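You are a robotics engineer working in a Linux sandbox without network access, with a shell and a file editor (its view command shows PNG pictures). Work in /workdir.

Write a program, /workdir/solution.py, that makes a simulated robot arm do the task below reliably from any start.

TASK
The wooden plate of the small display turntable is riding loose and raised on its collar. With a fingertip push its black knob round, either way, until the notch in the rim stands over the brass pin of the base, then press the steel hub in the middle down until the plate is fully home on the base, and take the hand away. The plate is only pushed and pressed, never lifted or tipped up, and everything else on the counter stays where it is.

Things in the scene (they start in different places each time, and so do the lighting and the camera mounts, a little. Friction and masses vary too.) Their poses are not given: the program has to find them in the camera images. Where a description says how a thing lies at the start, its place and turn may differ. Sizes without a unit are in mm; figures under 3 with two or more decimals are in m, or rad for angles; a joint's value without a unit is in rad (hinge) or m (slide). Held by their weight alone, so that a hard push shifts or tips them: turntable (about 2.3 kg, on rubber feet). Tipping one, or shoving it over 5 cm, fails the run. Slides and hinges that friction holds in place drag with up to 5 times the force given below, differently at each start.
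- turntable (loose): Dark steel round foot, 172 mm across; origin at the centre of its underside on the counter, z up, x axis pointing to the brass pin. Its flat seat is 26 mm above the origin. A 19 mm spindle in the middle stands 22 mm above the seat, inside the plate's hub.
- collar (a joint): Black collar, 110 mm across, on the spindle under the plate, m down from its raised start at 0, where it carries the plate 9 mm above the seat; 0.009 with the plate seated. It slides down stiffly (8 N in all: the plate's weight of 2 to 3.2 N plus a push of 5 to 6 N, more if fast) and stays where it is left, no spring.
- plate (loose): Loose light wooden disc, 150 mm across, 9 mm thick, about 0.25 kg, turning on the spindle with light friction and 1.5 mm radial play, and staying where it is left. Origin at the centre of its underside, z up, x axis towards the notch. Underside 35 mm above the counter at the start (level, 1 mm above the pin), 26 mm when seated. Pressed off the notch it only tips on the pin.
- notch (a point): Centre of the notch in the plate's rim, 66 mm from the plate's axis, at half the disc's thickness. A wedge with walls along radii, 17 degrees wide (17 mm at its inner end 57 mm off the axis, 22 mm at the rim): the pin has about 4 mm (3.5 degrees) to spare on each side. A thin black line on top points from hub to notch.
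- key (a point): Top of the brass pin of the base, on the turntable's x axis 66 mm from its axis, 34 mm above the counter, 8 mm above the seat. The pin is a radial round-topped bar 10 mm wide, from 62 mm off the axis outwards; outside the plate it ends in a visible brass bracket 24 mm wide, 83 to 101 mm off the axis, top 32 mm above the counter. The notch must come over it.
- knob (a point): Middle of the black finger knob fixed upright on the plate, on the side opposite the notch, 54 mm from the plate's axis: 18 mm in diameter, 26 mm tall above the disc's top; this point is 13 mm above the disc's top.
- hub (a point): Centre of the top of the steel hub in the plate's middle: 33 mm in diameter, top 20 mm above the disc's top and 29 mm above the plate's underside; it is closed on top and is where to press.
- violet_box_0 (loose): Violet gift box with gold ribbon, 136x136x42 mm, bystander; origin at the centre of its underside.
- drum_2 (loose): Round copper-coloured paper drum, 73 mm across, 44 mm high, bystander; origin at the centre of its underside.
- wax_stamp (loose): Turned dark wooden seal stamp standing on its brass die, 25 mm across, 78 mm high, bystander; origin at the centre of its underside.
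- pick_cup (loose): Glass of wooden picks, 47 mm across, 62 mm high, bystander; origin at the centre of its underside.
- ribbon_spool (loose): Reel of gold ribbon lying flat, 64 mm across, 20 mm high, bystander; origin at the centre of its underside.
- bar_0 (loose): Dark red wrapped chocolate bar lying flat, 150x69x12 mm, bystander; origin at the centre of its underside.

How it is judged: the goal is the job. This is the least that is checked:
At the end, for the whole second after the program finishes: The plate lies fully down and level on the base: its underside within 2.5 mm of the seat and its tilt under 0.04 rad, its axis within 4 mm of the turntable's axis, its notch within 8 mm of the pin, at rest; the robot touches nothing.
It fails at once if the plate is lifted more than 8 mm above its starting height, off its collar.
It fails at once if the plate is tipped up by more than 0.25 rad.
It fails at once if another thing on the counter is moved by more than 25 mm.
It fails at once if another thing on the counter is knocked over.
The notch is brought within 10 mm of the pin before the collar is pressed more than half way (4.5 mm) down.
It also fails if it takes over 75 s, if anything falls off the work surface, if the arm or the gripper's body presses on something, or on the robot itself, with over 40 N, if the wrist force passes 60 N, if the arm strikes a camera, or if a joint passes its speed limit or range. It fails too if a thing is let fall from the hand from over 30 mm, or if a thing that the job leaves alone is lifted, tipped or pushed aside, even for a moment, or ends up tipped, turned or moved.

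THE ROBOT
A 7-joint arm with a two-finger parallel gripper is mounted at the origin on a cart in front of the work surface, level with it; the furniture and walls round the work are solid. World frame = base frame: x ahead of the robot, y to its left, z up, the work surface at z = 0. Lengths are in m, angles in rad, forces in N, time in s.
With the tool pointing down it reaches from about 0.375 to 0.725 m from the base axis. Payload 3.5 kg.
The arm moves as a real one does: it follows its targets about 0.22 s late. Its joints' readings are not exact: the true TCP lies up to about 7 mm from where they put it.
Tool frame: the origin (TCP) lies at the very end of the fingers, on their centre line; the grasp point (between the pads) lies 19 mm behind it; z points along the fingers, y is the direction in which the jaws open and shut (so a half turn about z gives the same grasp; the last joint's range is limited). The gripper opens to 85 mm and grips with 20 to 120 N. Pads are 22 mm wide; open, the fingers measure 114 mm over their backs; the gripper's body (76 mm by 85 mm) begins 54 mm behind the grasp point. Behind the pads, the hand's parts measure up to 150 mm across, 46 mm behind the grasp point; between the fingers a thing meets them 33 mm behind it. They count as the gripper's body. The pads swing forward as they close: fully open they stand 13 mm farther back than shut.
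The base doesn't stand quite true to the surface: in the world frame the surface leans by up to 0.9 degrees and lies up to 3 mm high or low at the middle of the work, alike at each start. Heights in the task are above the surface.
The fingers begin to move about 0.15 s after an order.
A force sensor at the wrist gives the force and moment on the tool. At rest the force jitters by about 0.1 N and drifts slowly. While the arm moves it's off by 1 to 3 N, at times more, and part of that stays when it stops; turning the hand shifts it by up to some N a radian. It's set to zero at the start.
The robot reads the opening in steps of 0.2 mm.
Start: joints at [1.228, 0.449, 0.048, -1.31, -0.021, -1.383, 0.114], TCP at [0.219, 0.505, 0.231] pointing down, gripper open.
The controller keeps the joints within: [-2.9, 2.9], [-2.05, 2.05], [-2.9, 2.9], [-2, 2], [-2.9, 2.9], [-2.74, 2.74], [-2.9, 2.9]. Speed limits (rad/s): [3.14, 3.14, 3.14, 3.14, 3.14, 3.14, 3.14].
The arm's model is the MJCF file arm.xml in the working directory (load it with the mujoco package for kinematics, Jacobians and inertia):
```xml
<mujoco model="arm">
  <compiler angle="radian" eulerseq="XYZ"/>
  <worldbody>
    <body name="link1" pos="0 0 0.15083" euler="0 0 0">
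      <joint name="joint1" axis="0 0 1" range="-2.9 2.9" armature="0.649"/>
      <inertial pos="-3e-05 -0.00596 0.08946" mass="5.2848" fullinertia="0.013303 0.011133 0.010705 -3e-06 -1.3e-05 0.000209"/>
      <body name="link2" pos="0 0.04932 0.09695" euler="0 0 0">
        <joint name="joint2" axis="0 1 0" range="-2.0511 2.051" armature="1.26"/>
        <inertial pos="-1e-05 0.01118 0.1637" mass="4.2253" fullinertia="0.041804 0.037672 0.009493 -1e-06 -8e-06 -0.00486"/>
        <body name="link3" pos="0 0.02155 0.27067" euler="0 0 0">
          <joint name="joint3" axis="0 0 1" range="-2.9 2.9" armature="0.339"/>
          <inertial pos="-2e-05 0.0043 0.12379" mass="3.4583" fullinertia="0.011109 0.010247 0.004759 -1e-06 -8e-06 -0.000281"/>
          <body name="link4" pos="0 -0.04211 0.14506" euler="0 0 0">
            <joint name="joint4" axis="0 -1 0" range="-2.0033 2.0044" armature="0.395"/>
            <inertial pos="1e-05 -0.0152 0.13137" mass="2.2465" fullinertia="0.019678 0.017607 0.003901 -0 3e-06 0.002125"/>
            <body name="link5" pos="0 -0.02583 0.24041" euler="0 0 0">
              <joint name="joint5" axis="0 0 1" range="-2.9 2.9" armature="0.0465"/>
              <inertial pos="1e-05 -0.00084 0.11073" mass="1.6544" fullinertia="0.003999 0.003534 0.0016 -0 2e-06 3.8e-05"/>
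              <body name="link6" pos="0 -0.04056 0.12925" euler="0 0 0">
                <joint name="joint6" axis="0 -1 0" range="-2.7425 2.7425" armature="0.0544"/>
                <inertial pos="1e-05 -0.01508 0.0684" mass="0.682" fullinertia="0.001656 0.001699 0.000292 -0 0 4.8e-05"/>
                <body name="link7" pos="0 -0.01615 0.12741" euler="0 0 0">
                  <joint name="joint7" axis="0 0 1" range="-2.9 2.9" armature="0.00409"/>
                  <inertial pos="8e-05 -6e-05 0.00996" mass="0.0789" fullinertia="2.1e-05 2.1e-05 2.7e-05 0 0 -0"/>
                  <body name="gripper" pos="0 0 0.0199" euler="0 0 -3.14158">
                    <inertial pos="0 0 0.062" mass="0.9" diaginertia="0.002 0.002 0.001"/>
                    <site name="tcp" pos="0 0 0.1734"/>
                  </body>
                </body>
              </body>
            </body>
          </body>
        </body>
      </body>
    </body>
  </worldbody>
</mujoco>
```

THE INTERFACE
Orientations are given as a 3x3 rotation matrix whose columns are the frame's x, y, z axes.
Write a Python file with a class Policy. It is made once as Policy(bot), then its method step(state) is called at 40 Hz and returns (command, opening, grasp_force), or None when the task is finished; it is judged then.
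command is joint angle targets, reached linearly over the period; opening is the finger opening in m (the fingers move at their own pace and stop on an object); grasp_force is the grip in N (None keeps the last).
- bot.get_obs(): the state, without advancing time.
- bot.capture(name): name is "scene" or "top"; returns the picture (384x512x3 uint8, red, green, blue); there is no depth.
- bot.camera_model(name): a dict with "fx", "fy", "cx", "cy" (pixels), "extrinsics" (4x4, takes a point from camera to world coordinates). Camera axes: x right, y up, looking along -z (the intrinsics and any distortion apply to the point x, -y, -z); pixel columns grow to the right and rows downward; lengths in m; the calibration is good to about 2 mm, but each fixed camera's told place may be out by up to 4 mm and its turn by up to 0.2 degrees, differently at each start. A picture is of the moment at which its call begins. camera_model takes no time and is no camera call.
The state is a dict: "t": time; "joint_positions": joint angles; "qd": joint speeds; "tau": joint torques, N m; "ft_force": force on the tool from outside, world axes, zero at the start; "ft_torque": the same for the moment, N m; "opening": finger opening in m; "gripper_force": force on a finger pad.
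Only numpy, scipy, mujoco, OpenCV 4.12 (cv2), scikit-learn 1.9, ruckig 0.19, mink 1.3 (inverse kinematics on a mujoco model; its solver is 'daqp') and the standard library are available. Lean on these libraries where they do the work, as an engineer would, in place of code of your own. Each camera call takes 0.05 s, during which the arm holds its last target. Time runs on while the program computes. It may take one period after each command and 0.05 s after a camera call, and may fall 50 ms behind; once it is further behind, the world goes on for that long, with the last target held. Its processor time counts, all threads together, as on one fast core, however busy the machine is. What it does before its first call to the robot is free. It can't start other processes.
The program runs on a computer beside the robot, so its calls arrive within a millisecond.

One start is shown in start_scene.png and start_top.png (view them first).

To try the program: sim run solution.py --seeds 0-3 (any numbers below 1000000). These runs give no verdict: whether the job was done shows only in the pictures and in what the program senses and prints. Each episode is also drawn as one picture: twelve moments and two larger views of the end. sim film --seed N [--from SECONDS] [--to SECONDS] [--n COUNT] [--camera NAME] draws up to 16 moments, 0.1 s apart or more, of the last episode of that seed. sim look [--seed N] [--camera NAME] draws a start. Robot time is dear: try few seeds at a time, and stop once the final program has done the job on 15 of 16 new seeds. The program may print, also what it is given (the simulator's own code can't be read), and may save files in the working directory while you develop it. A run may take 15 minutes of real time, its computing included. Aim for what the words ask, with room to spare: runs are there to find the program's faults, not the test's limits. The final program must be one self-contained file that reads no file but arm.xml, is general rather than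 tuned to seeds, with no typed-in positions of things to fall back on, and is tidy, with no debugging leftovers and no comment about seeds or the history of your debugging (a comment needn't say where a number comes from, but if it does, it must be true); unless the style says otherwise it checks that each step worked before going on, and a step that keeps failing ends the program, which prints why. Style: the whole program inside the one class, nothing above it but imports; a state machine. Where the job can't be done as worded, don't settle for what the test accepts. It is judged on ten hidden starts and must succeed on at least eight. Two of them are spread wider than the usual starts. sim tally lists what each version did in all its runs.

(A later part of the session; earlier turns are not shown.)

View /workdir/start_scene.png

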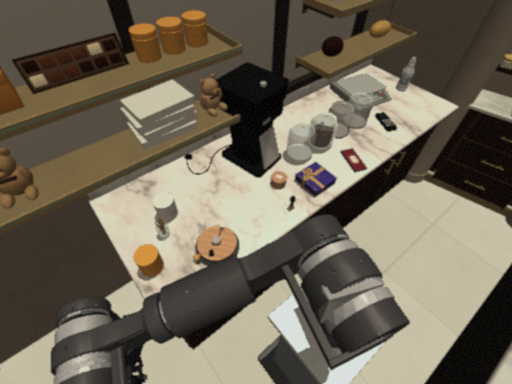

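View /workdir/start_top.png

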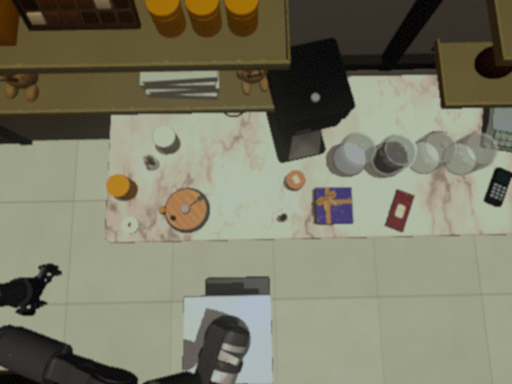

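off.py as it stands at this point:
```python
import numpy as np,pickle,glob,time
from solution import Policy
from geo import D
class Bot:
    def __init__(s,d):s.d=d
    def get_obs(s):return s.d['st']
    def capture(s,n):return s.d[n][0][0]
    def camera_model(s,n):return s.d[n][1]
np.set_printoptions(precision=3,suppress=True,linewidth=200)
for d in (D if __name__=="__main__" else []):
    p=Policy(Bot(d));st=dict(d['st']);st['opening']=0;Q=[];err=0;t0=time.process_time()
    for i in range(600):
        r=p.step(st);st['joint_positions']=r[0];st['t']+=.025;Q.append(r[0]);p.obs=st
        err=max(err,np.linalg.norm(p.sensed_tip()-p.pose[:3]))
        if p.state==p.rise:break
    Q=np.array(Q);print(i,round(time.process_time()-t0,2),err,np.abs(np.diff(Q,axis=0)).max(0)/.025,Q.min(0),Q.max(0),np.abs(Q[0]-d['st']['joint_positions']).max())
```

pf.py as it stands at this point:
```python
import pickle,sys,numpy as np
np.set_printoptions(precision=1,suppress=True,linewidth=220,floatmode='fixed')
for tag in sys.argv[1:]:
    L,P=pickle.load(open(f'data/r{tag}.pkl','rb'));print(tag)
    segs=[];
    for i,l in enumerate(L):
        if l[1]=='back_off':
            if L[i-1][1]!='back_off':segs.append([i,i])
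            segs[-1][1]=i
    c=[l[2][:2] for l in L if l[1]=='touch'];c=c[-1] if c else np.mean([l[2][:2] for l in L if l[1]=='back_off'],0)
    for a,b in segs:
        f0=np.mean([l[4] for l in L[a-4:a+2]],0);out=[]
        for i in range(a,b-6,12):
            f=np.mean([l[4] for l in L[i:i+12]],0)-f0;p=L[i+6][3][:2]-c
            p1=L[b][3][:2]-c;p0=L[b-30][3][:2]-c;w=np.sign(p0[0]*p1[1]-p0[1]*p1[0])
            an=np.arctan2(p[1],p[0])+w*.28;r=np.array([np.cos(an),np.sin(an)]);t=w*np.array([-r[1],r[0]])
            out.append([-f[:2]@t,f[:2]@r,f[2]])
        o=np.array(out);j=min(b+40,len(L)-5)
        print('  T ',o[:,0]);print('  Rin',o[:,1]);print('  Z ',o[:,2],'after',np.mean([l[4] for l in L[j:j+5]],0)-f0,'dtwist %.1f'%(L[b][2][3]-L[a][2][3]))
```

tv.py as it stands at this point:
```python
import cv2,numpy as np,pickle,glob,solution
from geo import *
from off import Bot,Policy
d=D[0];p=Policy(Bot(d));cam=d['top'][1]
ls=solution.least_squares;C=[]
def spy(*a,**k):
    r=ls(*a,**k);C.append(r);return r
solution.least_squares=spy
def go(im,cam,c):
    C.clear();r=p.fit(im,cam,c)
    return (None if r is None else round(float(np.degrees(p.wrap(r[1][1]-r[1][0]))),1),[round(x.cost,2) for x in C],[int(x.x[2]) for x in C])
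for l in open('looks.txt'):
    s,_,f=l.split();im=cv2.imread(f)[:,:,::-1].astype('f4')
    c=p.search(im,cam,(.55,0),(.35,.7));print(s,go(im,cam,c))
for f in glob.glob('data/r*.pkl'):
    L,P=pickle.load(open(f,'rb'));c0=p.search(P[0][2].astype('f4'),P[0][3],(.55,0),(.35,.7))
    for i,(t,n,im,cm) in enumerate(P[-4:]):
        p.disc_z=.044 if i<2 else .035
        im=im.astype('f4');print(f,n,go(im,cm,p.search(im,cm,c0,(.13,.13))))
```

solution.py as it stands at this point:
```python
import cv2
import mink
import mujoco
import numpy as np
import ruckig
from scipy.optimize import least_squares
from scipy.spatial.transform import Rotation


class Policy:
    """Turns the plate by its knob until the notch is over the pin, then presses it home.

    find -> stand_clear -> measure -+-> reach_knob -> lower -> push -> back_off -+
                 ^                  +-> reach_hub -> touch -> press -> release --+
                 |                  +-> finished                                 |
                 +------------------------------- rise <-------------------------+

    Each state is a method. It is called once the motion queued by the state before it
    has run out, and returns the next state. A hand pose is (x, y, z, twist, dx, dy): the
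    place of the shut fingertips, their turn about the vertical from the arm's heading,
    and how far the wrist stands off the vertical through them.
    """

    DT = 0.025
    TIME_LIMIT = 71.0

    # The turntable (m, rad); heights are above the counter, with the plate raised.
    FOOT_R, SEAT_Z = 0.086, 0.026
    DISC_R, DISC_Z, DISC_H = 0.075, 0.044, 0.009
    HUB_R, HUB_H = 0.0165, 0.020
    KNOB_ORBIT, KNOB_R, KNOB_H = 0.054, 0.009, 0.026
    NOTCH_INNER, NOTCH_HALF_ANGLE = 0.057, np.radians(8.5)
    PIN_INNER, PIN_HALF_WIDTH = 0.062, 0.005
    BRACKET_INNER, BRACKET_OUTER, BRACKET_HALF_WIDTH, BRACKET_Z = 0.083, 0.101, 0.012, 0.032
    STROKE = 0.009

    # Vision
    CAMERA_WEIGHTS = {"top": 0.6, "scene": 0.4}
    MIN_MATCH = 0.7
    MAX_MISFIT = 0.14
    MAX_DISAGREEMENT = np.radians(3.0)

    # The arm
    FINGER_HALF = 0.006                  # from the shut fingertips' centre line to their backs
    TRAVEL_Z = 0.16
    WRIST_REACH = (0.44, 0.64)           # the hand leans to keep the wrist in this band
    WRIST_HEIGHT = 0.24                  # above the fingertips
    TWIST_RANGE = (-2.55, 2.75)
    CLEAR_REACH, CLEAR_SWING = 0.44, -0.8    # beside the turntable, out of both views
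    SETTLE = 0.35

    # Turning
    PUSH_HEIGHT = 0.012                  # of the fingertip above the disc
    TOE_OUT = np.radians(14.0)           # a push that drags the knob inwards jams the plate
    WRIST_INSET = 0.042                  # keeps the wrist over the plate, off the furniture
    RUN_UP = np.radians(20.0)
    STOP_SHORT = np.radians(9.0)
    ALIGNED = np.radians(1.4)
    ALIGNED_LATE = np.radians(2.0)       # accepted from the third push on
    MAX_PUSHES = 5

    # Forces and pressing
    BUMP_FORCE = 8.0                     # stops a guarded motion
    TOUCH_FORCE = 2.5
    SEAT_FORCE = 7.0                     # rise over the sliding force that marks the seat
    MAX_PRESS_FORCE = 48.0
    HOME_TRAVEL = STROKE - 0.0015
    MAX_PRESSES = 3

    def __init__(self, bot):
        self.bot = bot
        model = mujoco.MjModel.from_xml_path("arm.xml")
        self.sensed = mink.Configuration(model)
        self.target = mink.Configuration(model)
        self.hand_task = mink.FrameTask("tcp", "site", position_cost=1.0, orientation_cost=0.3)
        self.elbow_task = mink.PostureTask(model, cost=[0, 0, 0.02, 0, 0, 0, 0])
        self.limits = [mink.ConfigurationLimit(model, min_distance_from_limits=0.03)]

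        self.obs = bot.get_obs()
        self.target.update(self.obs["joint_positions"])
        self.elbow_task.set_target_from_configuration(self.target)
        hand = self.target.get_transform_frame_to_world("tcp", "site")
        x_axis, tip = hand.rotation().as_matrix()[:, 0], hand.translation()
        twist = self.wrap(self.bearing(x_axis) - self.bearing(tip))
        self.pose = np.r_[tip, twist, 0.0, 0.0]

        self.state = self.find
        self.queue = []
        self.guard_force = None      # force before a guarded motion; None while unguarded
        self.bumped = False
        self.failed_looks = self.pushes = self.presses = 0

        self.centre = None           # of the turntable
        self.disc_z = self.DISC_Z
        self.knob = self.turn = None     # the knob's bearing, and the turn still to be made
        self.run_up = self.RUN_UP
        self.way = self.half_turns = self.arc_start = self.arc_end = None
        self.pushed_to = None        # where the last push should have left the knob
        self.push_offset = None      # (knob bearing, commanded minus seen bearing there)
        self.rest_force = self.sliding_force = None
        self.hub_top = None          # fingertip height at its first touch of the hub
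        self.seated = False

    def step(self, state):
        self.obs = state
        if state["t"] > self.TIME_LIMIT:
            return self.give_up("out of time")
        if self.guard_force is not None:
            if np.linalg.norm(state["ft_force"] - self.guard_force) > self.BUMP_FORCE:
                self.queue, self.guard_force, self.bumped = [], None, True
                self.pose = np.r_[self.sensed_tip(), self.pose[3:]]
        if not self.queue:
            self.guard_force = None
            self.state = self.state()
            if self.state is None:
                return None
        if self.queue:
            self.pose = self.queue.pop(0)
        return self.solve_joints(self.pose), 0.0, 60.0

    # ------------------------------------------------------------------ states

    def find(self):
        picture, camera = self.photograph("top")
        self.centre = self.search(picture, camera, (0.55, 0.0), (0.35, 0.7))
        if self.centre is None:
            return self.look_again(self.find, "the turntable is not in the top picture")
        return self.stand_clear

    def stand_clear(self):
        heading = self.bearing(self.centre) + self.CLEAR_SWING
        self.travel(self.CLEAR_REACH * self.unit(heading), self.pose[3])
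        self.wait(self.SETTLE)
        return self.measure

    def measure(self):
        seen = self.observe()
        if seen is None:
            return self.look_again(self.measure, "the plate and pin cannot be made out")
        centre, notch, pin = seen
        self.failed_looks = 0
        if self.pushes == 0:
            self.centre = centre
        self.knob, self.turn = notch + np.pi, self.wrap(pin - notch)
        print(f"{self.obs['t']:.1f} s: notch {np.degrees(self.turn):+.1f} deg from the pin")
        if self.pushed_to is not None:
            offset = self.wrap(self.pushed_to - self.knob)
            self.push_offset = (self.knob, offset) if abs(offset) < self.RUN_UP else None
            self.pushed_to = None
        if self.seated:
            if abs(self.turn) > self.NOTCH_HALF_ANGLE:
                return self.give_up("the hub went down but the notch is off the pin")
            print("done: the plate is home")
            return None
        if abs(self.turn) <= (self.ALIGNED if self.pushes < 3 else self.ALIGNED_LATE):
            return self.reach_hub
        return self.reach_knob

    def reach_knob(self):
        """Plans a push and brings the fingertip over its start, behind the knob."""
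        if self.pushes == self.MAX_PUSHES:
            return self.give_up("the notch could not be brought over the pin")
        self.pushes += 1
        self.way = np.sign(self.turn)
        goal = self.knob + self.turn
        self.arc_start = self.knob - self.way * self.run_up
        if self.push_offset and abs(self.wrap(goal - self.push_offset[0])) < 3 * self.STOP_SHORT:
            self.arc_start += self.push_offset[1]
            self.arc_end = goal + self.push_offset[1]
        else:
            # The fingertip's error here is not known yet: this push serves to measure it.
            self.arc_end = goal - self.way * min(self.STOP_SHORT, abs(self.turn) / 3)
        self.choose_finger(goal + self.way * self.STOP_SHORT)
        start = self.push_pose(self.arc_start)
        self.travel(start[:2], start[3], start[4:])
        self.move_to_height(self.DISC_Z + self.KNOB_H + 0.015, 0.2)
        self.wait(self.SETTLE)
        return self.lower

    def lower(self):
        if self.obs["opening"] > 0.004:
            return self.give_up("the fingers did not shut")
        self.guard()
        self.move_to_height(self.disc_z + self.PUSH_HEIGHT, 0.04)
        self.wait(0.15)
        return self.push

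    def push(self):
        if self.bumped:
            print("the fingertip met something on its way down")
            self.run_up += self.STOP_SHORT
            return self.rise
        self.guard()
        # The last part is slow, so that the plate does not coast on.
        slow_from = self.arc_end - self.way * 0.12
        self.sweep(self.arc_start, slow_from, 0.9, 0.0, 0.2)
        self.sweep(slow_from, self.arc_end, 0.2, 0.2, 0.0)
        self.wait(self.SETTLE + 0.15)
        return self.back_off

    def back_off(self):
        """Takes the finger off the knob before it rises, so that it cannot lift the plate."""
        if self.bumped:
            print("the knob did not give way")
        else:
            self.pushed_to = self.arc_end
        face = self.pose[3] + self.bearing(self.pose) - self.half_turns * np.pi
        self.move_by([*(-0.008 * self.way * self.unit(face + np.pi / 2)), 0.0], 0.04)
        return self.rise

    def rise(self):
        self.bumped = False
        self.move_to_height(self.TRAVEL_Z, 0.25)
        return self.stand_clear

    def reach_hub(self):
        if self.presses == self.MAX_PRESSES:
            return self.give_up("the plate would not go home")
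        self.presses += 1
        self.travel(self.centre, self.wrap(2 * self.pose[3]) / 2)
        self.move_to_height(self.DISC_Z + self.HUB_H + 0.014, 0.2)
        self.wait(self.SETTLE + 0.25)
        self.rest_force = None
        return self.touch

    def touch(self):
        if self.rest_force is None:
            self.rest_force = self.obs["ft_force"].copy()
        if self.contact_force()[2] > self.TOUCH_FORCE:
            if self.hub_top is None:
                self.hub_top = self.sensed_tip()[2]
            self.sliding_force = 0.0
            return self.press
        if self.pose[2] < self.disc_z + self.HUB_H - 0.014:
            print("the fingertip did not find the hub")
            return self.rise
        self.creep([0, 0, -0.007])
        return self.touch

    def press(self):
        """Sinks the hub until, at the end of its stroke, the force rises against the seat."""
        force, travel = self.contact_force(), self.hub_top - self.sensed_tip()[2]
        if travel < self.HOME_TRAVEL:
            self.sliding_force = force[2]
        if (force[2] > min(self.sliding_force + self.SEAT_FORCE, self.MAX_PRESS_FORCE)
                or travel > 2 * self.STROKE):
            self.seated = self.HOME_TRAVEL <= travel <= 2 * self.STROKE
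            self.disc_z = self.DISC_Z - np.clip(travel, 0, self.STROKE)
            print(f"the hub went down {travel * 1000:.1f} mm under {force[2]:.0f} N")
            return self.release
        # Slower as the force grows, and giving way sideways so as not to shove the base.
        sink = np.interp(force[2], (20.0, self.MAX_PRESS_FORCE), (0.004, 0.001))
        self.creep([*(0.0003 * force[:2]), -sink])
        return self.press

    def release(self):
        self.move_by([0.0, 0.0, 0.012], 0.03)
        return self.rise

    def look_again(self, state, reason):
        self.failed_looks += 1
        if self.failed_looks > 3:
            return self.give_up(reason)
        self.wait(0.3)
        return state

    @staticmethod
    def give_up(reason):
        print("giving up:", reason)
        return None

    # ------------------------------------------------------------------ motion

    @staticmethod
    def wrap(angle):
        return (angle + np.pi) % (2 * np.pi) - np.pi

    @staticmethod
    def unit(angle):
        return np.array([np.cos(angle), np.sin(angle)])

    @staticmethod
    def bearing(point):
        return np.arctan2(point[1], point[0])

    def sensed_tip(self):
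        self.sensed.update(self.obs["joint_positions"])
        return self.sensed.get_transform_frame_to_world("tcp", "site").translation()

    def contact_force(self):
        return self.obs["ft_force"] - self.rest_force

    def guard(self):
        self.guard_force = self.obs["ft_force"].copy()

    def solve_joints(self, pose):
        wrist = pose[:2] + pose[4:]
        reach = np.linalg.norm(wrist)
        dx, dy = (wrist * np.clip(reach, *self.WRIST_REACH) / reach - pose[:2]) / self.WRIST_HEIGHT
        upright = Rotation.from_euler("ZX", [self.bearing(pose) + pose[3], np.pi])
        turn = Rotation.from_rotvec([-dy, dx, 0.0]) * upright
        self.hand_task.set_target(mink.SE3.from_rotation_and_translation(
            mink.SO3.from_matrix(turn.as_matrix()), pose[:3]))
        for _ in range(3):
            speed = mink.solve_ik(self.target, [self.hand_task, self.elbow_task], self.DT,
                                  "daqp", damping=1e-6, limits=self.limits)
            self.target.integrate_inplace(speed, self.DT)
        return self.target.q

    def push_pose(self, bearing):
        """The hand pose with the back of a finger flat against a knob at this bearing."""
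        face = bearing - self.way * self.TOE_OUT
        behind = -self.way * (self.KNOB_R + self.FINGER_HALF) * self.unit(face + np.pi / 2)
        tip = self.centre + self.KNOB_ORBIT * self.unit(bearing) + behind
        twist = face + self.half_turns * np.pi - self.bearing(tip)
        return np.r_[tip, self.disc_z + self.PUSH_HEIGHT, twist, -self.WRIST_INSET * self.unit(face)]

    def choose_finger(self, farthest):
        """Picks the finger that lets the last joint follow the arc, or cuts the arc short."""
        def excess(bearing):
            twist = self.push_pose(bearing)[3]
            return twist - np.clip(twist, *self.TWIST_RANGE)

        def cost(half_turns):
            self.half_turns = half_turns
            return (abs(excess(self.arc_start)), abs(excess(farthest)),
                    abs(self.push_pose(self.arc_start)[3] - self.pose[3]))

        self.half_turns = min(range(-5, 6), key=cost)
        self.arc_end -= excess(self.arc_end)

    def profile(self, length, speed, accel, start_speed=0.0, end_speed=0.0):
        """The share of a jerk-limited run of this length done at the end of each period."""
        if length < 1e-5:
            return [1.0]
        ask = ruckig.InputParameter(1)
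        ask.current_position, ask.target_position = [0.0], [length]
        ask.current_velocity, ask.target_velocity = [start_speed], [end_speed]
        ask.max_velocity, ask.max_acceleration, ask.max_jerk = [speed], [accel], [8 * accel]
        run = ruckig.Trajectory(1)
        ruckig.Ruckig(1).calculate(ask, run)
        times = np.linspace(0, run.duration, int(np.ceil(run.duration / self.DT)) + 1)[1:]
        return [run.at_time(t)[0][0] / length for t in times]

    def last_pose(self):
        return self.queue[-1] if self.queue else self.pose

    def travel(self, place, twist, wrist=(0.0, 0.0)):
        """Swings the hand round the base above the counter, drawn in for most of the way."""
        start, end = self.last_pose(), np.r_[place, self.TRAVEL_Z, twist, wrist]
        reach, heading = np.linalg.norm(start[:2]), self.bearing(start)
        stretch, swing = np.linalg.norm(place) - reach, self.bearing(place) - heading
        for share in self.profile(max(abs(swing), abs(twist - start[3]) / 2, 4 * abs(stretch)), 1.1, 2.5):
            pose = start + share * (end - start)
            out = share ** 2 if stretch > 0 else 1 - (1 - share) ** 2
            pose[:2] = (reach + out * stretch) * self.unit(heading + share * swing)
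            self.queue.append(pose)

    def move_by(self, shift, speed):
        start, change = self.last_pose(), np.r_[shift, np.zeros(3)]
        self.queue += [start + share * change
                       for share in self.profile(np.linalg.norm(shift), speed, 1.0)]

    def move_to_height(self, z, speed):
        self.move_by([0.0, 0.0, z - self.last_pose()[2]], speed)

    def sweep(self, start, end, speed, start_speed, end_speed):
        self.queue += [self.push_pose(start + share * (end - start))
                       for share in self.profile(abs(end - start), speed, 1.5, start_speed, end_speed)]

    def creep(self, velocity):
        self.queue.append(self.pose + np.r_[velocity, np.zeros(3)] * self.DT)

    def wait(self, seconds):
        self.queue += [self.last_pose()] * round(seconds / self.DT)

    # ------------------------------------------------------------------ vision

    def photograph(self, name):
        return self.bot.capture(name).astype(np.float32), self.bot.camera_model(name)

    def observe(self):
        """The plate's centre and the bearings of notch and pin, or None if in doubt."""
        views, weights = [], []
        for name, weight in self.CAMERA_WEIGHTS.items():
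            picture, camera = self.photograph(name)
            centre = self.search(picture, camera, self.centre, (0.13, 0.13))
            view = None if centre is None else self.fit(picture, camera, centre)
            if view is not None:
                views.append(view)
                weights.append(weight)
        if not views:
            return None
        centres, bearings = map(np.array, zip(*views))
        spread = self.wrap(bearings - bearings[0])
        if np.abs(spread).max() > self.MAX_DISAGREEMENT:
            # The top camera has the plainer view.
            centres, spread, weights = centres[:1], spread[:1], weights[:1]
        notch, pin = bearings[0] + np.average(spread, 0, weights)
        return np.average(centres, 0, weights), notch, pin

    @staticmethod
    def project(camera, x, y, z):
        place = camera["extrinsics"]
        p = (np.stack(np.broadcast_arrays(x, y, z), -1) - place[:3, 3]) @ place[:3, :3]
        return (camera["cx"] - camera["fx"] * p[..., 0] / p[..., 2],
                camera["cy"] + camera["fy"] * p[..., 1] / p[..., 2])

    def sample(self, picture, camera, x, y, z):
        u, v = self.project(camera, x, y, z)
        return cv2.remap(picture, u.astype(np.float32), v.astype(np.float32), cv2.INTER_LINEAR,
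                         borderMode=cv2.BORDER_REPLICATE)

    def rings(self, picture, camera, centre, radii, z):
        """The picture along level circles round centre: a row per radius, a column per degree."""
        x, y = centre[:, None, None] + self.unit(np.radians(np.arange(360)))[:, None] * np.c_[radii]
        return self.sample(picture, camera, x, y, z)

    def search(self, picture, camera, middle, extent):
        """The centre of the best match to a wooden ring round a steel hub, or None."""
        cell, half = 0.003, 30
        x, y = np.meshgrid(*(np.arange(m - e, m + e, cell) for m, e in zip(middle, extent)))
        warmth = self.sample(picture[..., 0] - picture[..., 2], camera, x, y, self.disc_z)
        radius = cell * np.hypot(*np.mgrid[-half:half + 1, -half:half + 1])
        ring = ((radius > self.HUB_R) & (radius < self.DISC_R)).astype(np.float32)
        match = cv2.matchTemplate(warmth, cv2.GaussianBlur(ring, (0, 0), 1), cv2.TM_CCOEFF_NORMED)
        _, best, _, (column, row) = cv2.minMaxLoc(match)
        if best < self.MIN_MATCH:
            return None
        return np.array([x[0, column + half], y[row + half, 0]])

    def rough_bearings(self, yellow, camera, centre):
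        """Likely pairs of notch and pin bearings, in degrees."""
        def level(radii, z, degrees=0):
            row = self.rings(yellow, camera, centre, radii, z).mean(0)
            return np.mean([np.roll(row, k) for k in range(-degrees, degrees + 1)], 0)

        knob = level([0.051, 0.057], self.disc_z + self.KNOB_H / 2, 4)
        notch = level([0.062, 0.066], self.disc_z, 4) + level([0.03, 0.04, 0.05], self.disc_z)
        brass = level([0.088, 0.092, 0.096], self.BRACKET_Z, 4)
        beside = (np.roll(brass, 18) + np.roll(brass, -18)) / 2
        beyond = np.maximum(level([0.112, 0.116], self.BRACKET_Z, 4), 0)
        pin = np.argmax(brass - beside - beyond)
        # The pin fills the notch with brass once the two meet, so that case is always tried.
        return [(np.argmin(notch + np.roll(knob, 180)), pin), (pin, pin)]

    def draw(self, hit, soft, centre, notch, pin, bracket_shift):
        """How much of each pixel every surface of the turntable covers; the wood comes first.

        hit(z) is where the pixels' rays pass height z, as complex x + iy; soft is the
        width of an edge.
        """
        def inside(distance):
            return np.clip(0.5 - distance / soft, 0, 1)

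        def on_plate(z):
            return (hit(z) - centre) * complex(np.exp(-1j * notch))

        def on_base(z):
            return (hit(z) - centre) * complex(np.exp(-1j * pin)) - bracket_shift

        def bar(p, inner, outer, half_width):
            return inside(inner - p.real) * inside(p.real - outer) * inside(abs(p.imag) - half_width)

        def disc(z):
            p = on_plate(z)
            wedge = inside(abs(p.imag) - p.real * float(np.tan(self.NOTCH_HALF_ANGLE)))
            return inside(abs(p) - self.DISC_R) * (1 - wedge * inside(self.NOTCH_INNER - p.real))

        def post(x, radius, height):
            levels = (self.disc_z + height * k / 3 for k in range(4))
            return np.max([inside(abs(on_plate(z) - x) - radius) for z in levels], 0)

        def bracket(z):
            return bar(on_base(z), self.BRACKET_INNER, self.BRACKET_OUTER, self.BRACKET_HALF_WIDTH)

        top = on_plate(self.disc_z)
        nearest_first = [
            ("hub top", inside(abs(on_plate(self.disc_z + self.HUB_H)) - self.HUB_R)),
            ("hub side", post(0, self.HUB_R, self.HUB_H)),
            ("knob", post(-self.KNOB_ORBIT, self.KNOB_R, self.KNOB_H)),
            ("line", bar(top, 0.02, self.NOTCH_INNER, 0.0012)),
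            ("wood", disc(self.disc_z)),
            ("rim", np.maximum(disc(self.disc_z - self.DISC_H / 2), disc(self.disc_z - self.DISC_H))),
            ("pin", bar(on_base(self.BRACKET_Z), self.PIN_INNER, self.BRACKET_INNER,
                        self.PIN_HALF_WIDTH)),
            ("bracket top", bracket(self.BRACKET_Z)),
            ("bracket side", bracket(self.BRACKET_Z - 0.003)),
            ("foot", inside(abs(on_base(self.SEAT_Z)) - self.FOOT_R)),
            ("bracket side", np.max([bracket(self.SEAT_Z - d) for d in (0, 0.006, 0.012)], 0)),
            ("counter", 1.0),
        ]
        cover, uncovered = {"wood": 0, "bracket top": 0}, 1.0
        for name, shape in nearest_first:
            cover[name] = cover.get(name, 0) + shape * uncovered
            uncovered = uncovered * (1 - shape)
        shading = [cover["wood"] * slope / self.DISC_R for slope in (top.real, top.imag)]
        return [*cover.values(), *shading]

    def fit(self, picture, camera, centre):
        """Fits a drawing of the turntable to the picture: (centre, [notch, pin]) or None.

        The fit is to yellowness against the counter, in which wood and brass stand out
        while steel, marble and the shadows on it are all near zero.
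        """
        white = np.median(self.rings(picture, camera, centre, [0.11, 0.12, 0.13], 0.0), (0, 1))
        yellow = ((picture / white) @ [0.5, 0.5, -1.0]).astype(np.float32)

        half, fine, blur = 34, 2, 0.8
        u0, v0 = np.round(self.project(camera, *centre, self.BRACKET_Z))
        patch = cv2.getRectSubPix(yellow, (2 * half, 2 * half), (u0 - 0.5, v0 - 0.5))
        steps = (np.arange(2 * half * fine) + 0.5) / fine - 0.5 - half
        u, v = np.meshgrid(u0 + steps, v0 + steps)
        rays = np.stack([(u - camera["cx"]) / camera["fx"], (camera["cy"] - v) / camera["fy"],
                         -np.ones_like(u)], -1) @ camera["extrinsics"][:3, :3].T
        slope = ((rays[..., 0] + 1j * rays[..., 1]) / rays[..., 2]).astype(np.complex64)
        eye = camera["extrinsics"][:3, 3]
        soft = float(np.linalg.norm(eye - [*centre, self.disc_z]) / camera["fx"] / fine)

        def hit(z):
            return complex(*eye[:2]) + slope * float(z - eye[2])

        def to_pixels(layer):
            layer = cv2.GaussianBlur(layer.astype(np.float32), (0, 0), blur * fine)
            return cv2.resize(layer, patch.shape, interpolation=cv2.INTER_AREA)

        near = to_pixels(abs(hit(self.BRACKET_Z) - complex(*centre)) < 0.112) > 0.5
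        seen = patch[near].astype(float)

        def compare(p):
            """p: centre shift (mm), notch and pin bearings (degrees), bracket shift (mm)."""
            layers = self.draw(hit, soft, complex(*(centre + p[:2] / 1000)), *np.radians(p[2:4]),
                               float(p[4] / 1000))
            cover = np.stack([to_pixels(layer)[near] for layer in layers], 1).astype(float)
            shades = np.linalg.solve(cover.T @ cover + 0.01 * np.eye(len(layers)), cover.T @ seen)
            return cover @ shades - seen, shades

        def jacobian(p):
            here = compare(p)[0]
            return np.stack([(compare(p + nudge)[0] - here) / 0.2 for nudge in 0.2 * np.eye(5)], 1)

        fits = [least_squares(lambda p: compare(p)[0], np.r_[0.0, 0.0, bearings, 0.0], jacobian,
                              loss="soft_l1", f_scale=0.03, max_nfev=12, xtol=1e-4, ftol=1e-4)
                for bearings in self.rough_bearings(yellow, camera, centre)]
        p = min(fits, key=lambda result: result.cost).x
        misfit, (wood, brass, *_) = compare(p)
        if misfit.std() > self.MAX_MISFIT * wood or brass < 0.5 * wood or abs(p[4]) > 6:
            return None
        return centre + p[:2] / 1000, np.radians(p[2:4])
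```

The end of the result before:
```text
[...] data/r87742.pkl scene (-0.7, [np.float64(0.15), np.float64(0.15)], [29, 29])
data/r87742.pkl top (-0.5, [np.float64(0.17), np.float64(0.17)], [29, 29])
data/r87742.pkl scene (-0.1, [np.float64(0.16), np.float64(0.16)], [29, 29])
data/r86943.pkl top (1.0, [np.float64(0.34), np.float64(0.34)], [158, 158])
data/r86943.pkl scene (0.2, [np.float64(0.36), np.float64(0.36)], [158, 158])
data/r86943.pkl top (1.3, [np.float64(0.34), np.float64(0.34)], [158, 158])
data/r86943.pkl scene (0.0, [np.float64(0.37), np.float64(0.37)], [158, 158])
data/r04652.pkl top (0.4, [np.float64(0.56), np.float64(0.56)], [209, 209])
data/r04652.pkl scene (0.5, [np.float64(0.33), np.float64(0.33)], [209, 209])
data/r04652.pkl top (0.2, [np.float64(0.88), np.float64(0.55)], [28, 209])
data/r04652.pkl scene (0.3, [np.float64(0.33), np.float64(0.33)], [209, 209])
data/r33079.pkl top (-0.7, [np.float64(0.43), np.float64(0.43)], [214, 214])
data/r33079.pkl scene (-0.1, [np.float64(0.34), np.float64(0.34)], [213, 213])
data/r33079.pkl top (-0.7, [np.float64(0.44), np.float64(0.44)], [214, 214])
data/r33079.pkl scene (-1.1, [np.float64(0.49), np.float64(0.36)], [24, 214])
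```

```bash
cd /workdir; python - <<'E'
s=open('solution.py').read()
def R(a,b):
    global s
    assert s.count(a)==1,a
    s=s.replace(a,b)
R('cover, uncovered = {"wood": 0, "bracket top": 0}, 1.0','cover, uncovered = {"wood": 0, "bracket top": 0, "knob": 0}, 1.0')
R('''every surface of the turntable covers; the wood comes first.

        hit(z)''','''every surface of the turntable covers.

        Wood, bracket top and knob come first.
        hit(z)''')
R("""        misfit, (wood, brass, *_) = compare(p)
        if misfit.std() > self.MAX_MISFIT * wood or brass < 0.5 * wood or abs(p[4]) > 6:
""","""        misfit, (wood, brass, knob, *_) = compare(p)
        plain = brass > 0.5 * wood and knob < 0.65 * wood and abs(p[4]) < 6
        if not plain or misfit.std() > self.MAX_MISFIT * wood:
""")
R("MAX_MISFIT = 0.14","MAX_MISFIT = 0.18")
open('solution.py','w').write(s)
open('solx.py','w').write(s.replace("        plain =","        print('Q',round(misfit.std()/wood,3),round(brass/wood,2),round(knob/wood,2),round(p[4],1))\n        plain ="))
E
sed 's/solution/solx/g; s/from off import Bot,Policy/from off import Bot\nfrom solx import Policy/' tv.py > tv2.py; python tv2.py | grep ^Q | python -c "
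import sys,numpy as np
a=np.array([l.split()[1:] for l in sys.stdin],float);print(a.min(0),a.max(0))"
python - <<'E'
from off import *
rng=np.random.default_rng(0);lo=np.full(7,9.);hi=-lo;v=np.zeros(7);E=0;wx=0;N=[];T=[]
import io,contextlib
for k in range(80):
    p=Policy(Bot(D[0]));st=dict(D[0]['st']);st['opening']=0
    c=np.array([rng.uniform(.41,.66),rng.uniform(-.17,.22)]);pin=rng.uniform(0,6.28);S={'n':rng.uniform(0,6.28)};off=np.radians(rng.uniform(-11,11))
    p.search=lambda *a:c
    def ob():
        if p.pushed_to is not None:
            new=p.pushed_to+off-np.pi
            if p.wrap(new-S['n'])*p.way>0 or abs(p.turn)>1:S['n']=new
        return c,S['n'],pin
    p.observe=ob;Q=[]
    with contextlib.redirect_stdout(io.StringIO()):
      while p.state!=p.press:
        st['ft_force']=np.array([0,0,3.*(p.state==p.touch and p.pose[2]<.064)])
        r=p.step(st);st['joint_positions']=r[0];st['t']+=.025;Q.append(r[0]);p.obs=st
        E=max(E,np.linalg.norm(p.sensed_tip()-p.pose[:3]));wx=max(wx,np.hypot(*p.sensed.data.body('link7').xpos[:2]))
    Q=np.array(Q);lo=np.minimum(lo,Q.min(0));hi=np.maximum(hi,Q.max(0));v=np.maximum(v,abs(np.diff(Q,axis=0)).max(0)*40);N.append(p.pushes);T.append(st['t'])
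print(lo,hi,v,E,wx,np.bincount(N),max(T))
E
cat solution.py wrap.py > dev.py; for s in 135 7 109; do sim run dev.py --seeds $s; done
```

```text
[ 0.04  1.08  0.09 -5.  ] [0.127 1.83  0.27  0.2  ]
[-1.014  0.229 -0.004 -1.973 -0.291 -1.543 -2.695] [ 1.233  0.841  0.05  -1.004  0.204 -0.616  2.752] [1.29  1.018 0.143 1.663 0.404 1.654 2.485] 0.0002659132326577107 0.658088957107981 [ 1  8 64  7] 38.124999999998906
seed 135: ran (37.64 s, 1.49 s of it while the program computed)
  peaks (forces smoothed over 0.04 s; joint_speed as a share of its limit): {'wrist_N': 20.0, 'joint_speed': 0.73}
  printed:
    tag 52426
       fit (array([ 558.8, -100.3]), array([354.7, 172.8]), 178.09)
       fit (array([557.6, -91.2]), array([354.3, 172.5]), 178.23)
    3.0 s: notch +178.1 deg from the pin
       fit (array([559.2, -98.8]), array([169.3, 173.7]), 4.42)
       fit (array([558. , -89.9]), array([169.3, 173.4]), 4.04)
    14.9 s: notch +4.3 deg from the pin
       offset deg -9.45 way 1.0
       fit (array([559.1, -98.8]), array([173.8, 173.6]), -0.18)
       fit (array([558. , -89.9]), array([173.4, 173.4]), 0.06)
    24.6 s: notch -0.1 deg from the pin
       offset deg -9.52 way 1.0
    the hub went down 9.1 mm under 16 N
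       fit (array([559.3, -98.6]), array([173.7, 173.8]), 0.11)
       fit (array([557.7, -89.5]), array([173.5, 173.6]), 0.07)
    35.8 s: notch +0.1 deg from the pin
    done: the plate is home
       offset deg -9.52 way 1.0
seed 135 drawn, picture: /workdir/pics/film_14_135.png
1 run
seed 7: ran (52.13 s, 2.55 s of it while the program computed)
  peaks (forces smoothed over 0.04 s; joint_speed as a share of its limit): {'wrist_N': 1.99, 'joint_speed': 0.4}
  printed:
    tag 05037
       fit (array([629.8,  78.3]), array([175.5, 261.6]), 86.1)
       fit (array([623.1,  80. ]), array([175.9, 261.1]), 85.21)
    2.7 s: notch +85.7 deg from the pin
       fit (array([628.9,  79.5]), array([268.3, 262.5]), -5.75)
       fit (array([622.5,  80.8]), array([268.8, 261.7]), -7.1)
    13.2 s: notch -6.3 deg from the pin
       offset deg -16.04 way 1.0
       fit (array([631.1,  77.4]), array([246.4, 260.7]), 14.33)
       fit (array([624.6,  79. ]), array([247.1, 260.2]), 13.12)
    22.3 s: notch +13.9 deg from the pin
       offset deg -0.51 way -1.0
       fit (array([628.8,  79.4]), array([275.5, 262.4]), -13.15)
       fit (array([622.3,  80.7]), array([275.1, 261.7]), -13.41)
    31.7 s: notch -13.3 deg from the pin
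       offset deg -15.35 way 1.0
       fit (array([631.1,  77.4]), array([247. , 260.7]), 13.75)
       fit (array([624.5,  79. ]), array([247.2, 260.3]), 13.05)
    40.9 s: notch +13.5 deg from the pin
       offset deg -0.34 way -1.0
       fit (array([628.8,  79.4]), array([275.8, 262.3]), -13.43)
       fit (array([622.3,  80.6]), array([275.5, 261.7]), -13.8)
    50.2 s: notch -13.6 deg from the pin
       offset deg -15.46 way 1.0
    giving up: the notch could not be brought over the pin
seed 7 drawn, picture: /workdir/pics/film_15_7.png
1 run
seed 109: ran (28.25 s, 0.97 s of it while the program computed)
  peaks (forces smoothed over 0.04 s; joint_speed as a share of its limit): {'wrist_N': 21.14, 'joint_speed': 0.79}
  printed:
    tag 72631
       fit (array([483. , -20.1]), array([120.8, 298.6]), 177.82)
       fit (array([483.5,  -8. ]), array([120.9, 299.7]), 178.73)
    2.8 s: notch +178.2 deg from the pin
       fit (array([481.6, -19.8]), array([301.6, 299.6]), -1.92)
       fit (array([481.4,  -7.4]), array([301.3, 300.7]), -0.6)
    15.0 s: notch -1.4 deg from the pin
       offset deg -11.45 way 1.0
    the hub went down 9.1 mm under 16 N
       fit (array([481.6, -19.6]), array([301.8, 299.8]), -2.0)
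       fit (array([481.8,  -7.5]), array([301.5, 300.5]), -0.99)
    26.6 s: notch -1.6 deg from the pin
    done: the plate is home
       offset deg -11.45 way 1.0
seed 109 drawn, picture: /workdir/pics/film_16_109.png
1 run
```

```bash
cd /workdir; python pf.py 52426 72631 05037 | head -24; sim film --seed 135 --from 4.5 --to 14 --n 12 --camera top; python - <<'E'
import numpy as np
# knob bearing, way, degrees ahead
d=[(27,-1,-4.39),(-8,-1,-3.55),(-22,-1,-2.77),(38,-1,.5),(209,-1,9.8),(36,-1,-2.8),(-8,1,9.5),(90,1,15.5),(67,-1,-.4),(121,1,11.45)]
A=[];y=[]
for b,w,a in d:
    n=np.radians(b+w*76);A.append([np.cos(n)/.97,np.sin(n)/.97,1]);y.append(a*.942)
A=np.array(A);x=np.linalg.lstsq(A,y,rcond=None)[0];print(x,(y-A@x).round(1))
E
```

```text
52426
  T  [0.1 0.2 0.2 2.1 1.8 1.7 1.8 1.9 1.7 1.5 1.9 1.7 1.8 1.8 1.6 1.5 1.6 1.5]
  Rin [-0.1  0.0 -0.0 -0.1  0.0  0.1  0.3  0.5  0.3  0.3  0.1  0.2  0.1 -0.1 -0.6 -1.1 -1.3 -1.5]
  Z  [ 0.0 -0.0 -0.2  0.9  0.9  1.4  0.5  0.2 -0.0  0.0  0.0 -0.1  0.6  0.2 -0.7 -0.4 -0.2 -0.3] after [-0.2 -0.3  0.2] dtwist 3.3
  T  [ 0.0 -0.1  0.0  0.0  0.4  1.0  1.2]
  Rin [ 0.2  0.0 -0.2 -0.0 -0.1 -0.7 -1.0]
  Z  [0.2 0.2 0.4 0.3 0.3 0.1 0.0] after [0.1 0.0 0.8] dtwist 0.4
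72631
  T  [-0.0  0.2  0.2  1.3  1.6  1.4  1.3  0.7  0.9  1.1  1.1  1.1  1.2  0.7  0.9  1.0  0.9  1.0]
  Rin [ 0.1 -0.0 -0.0 -0.4 -0.5  0.2  0.5 -0.1 -0.8 -1.4 -1.7 -2.1 -1.9 -1.7 -1.4 -1.4 -1.7 -1.4]
  Z  [ 0.1  0.1 -0.1  0.6  0.7  0.4 -0.2 -0.5 -0.6 -0.7  0.0  0.4  0.1  0.1 -0.3 -0.4 -0.2 -0.2] after [-0.6 -0.4  0.8] dtwist 3.1
05037
  T  [0.2 0.4 0.8 1.0 1.4 1.0 0.8 0.7 1.0 0.8 1.2 1.1]
  Rin [-0.0 -0.1  0.2  0.3  0.2  0.2  0.4  0.4  0.3  0.0 -0.4 -0.5]
  Z  [-0.2 -0.1  0.1  0.5  0.5 -0.7 -0.6 -0.5 -0.9 -0.5 -0.5 -0.4] after [-0.2  0.1  0.1] dtwist 1.6
  T  [0.4 0.2 0.1 0.5 0.3 0.0 0.1]
  Rin [0.3 0.5 0.3 0.5 0.5 0.2 0.0]
  Z  [ 0.3  0.1  0.2  0.4 -0.1 -0.7 -1.0] after [-0.1 -0.0 -0.4] dtwist -0.5
  T  [0.0 0.1 0.7 0.8 0.7 0.5 0.4 0.4]
  Rin [ 0.2  0.4  0.6  0.0 -0.2 -0.4 -0.5 -0.6]
  Z  [-0.3 -0.3 -0.4 -0.6 -1.0 -1.2 -0.9 -0.8] after [-0.2  0.5 -0.6] dtwist 0.6
  T  [ 0.3  0.4  0.2  0.4 -0.2 -0.4 -0.3 -0.5]
  Rin [ 0.1  0.3  0.2  0.2  0.1 -0.2  0.1 -0.0]
  Z  [ 0.2  0.3  0.4  0.4  0.1 -0.8 -1.0 -1.1] after [ 1.4  0.2 -0.0] dtwist -0.6
picture: /workdir/pics/part_0_135.png
[-5.02154535  5.99074325  5.14714133] [-1.2 -1.8 -2.4  3.2 -4.   0.2  0.   2.9  0.6  2.5]
```

View /workdir/pics/part_0_135.png

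View /workdir/pics/film_15_7.png

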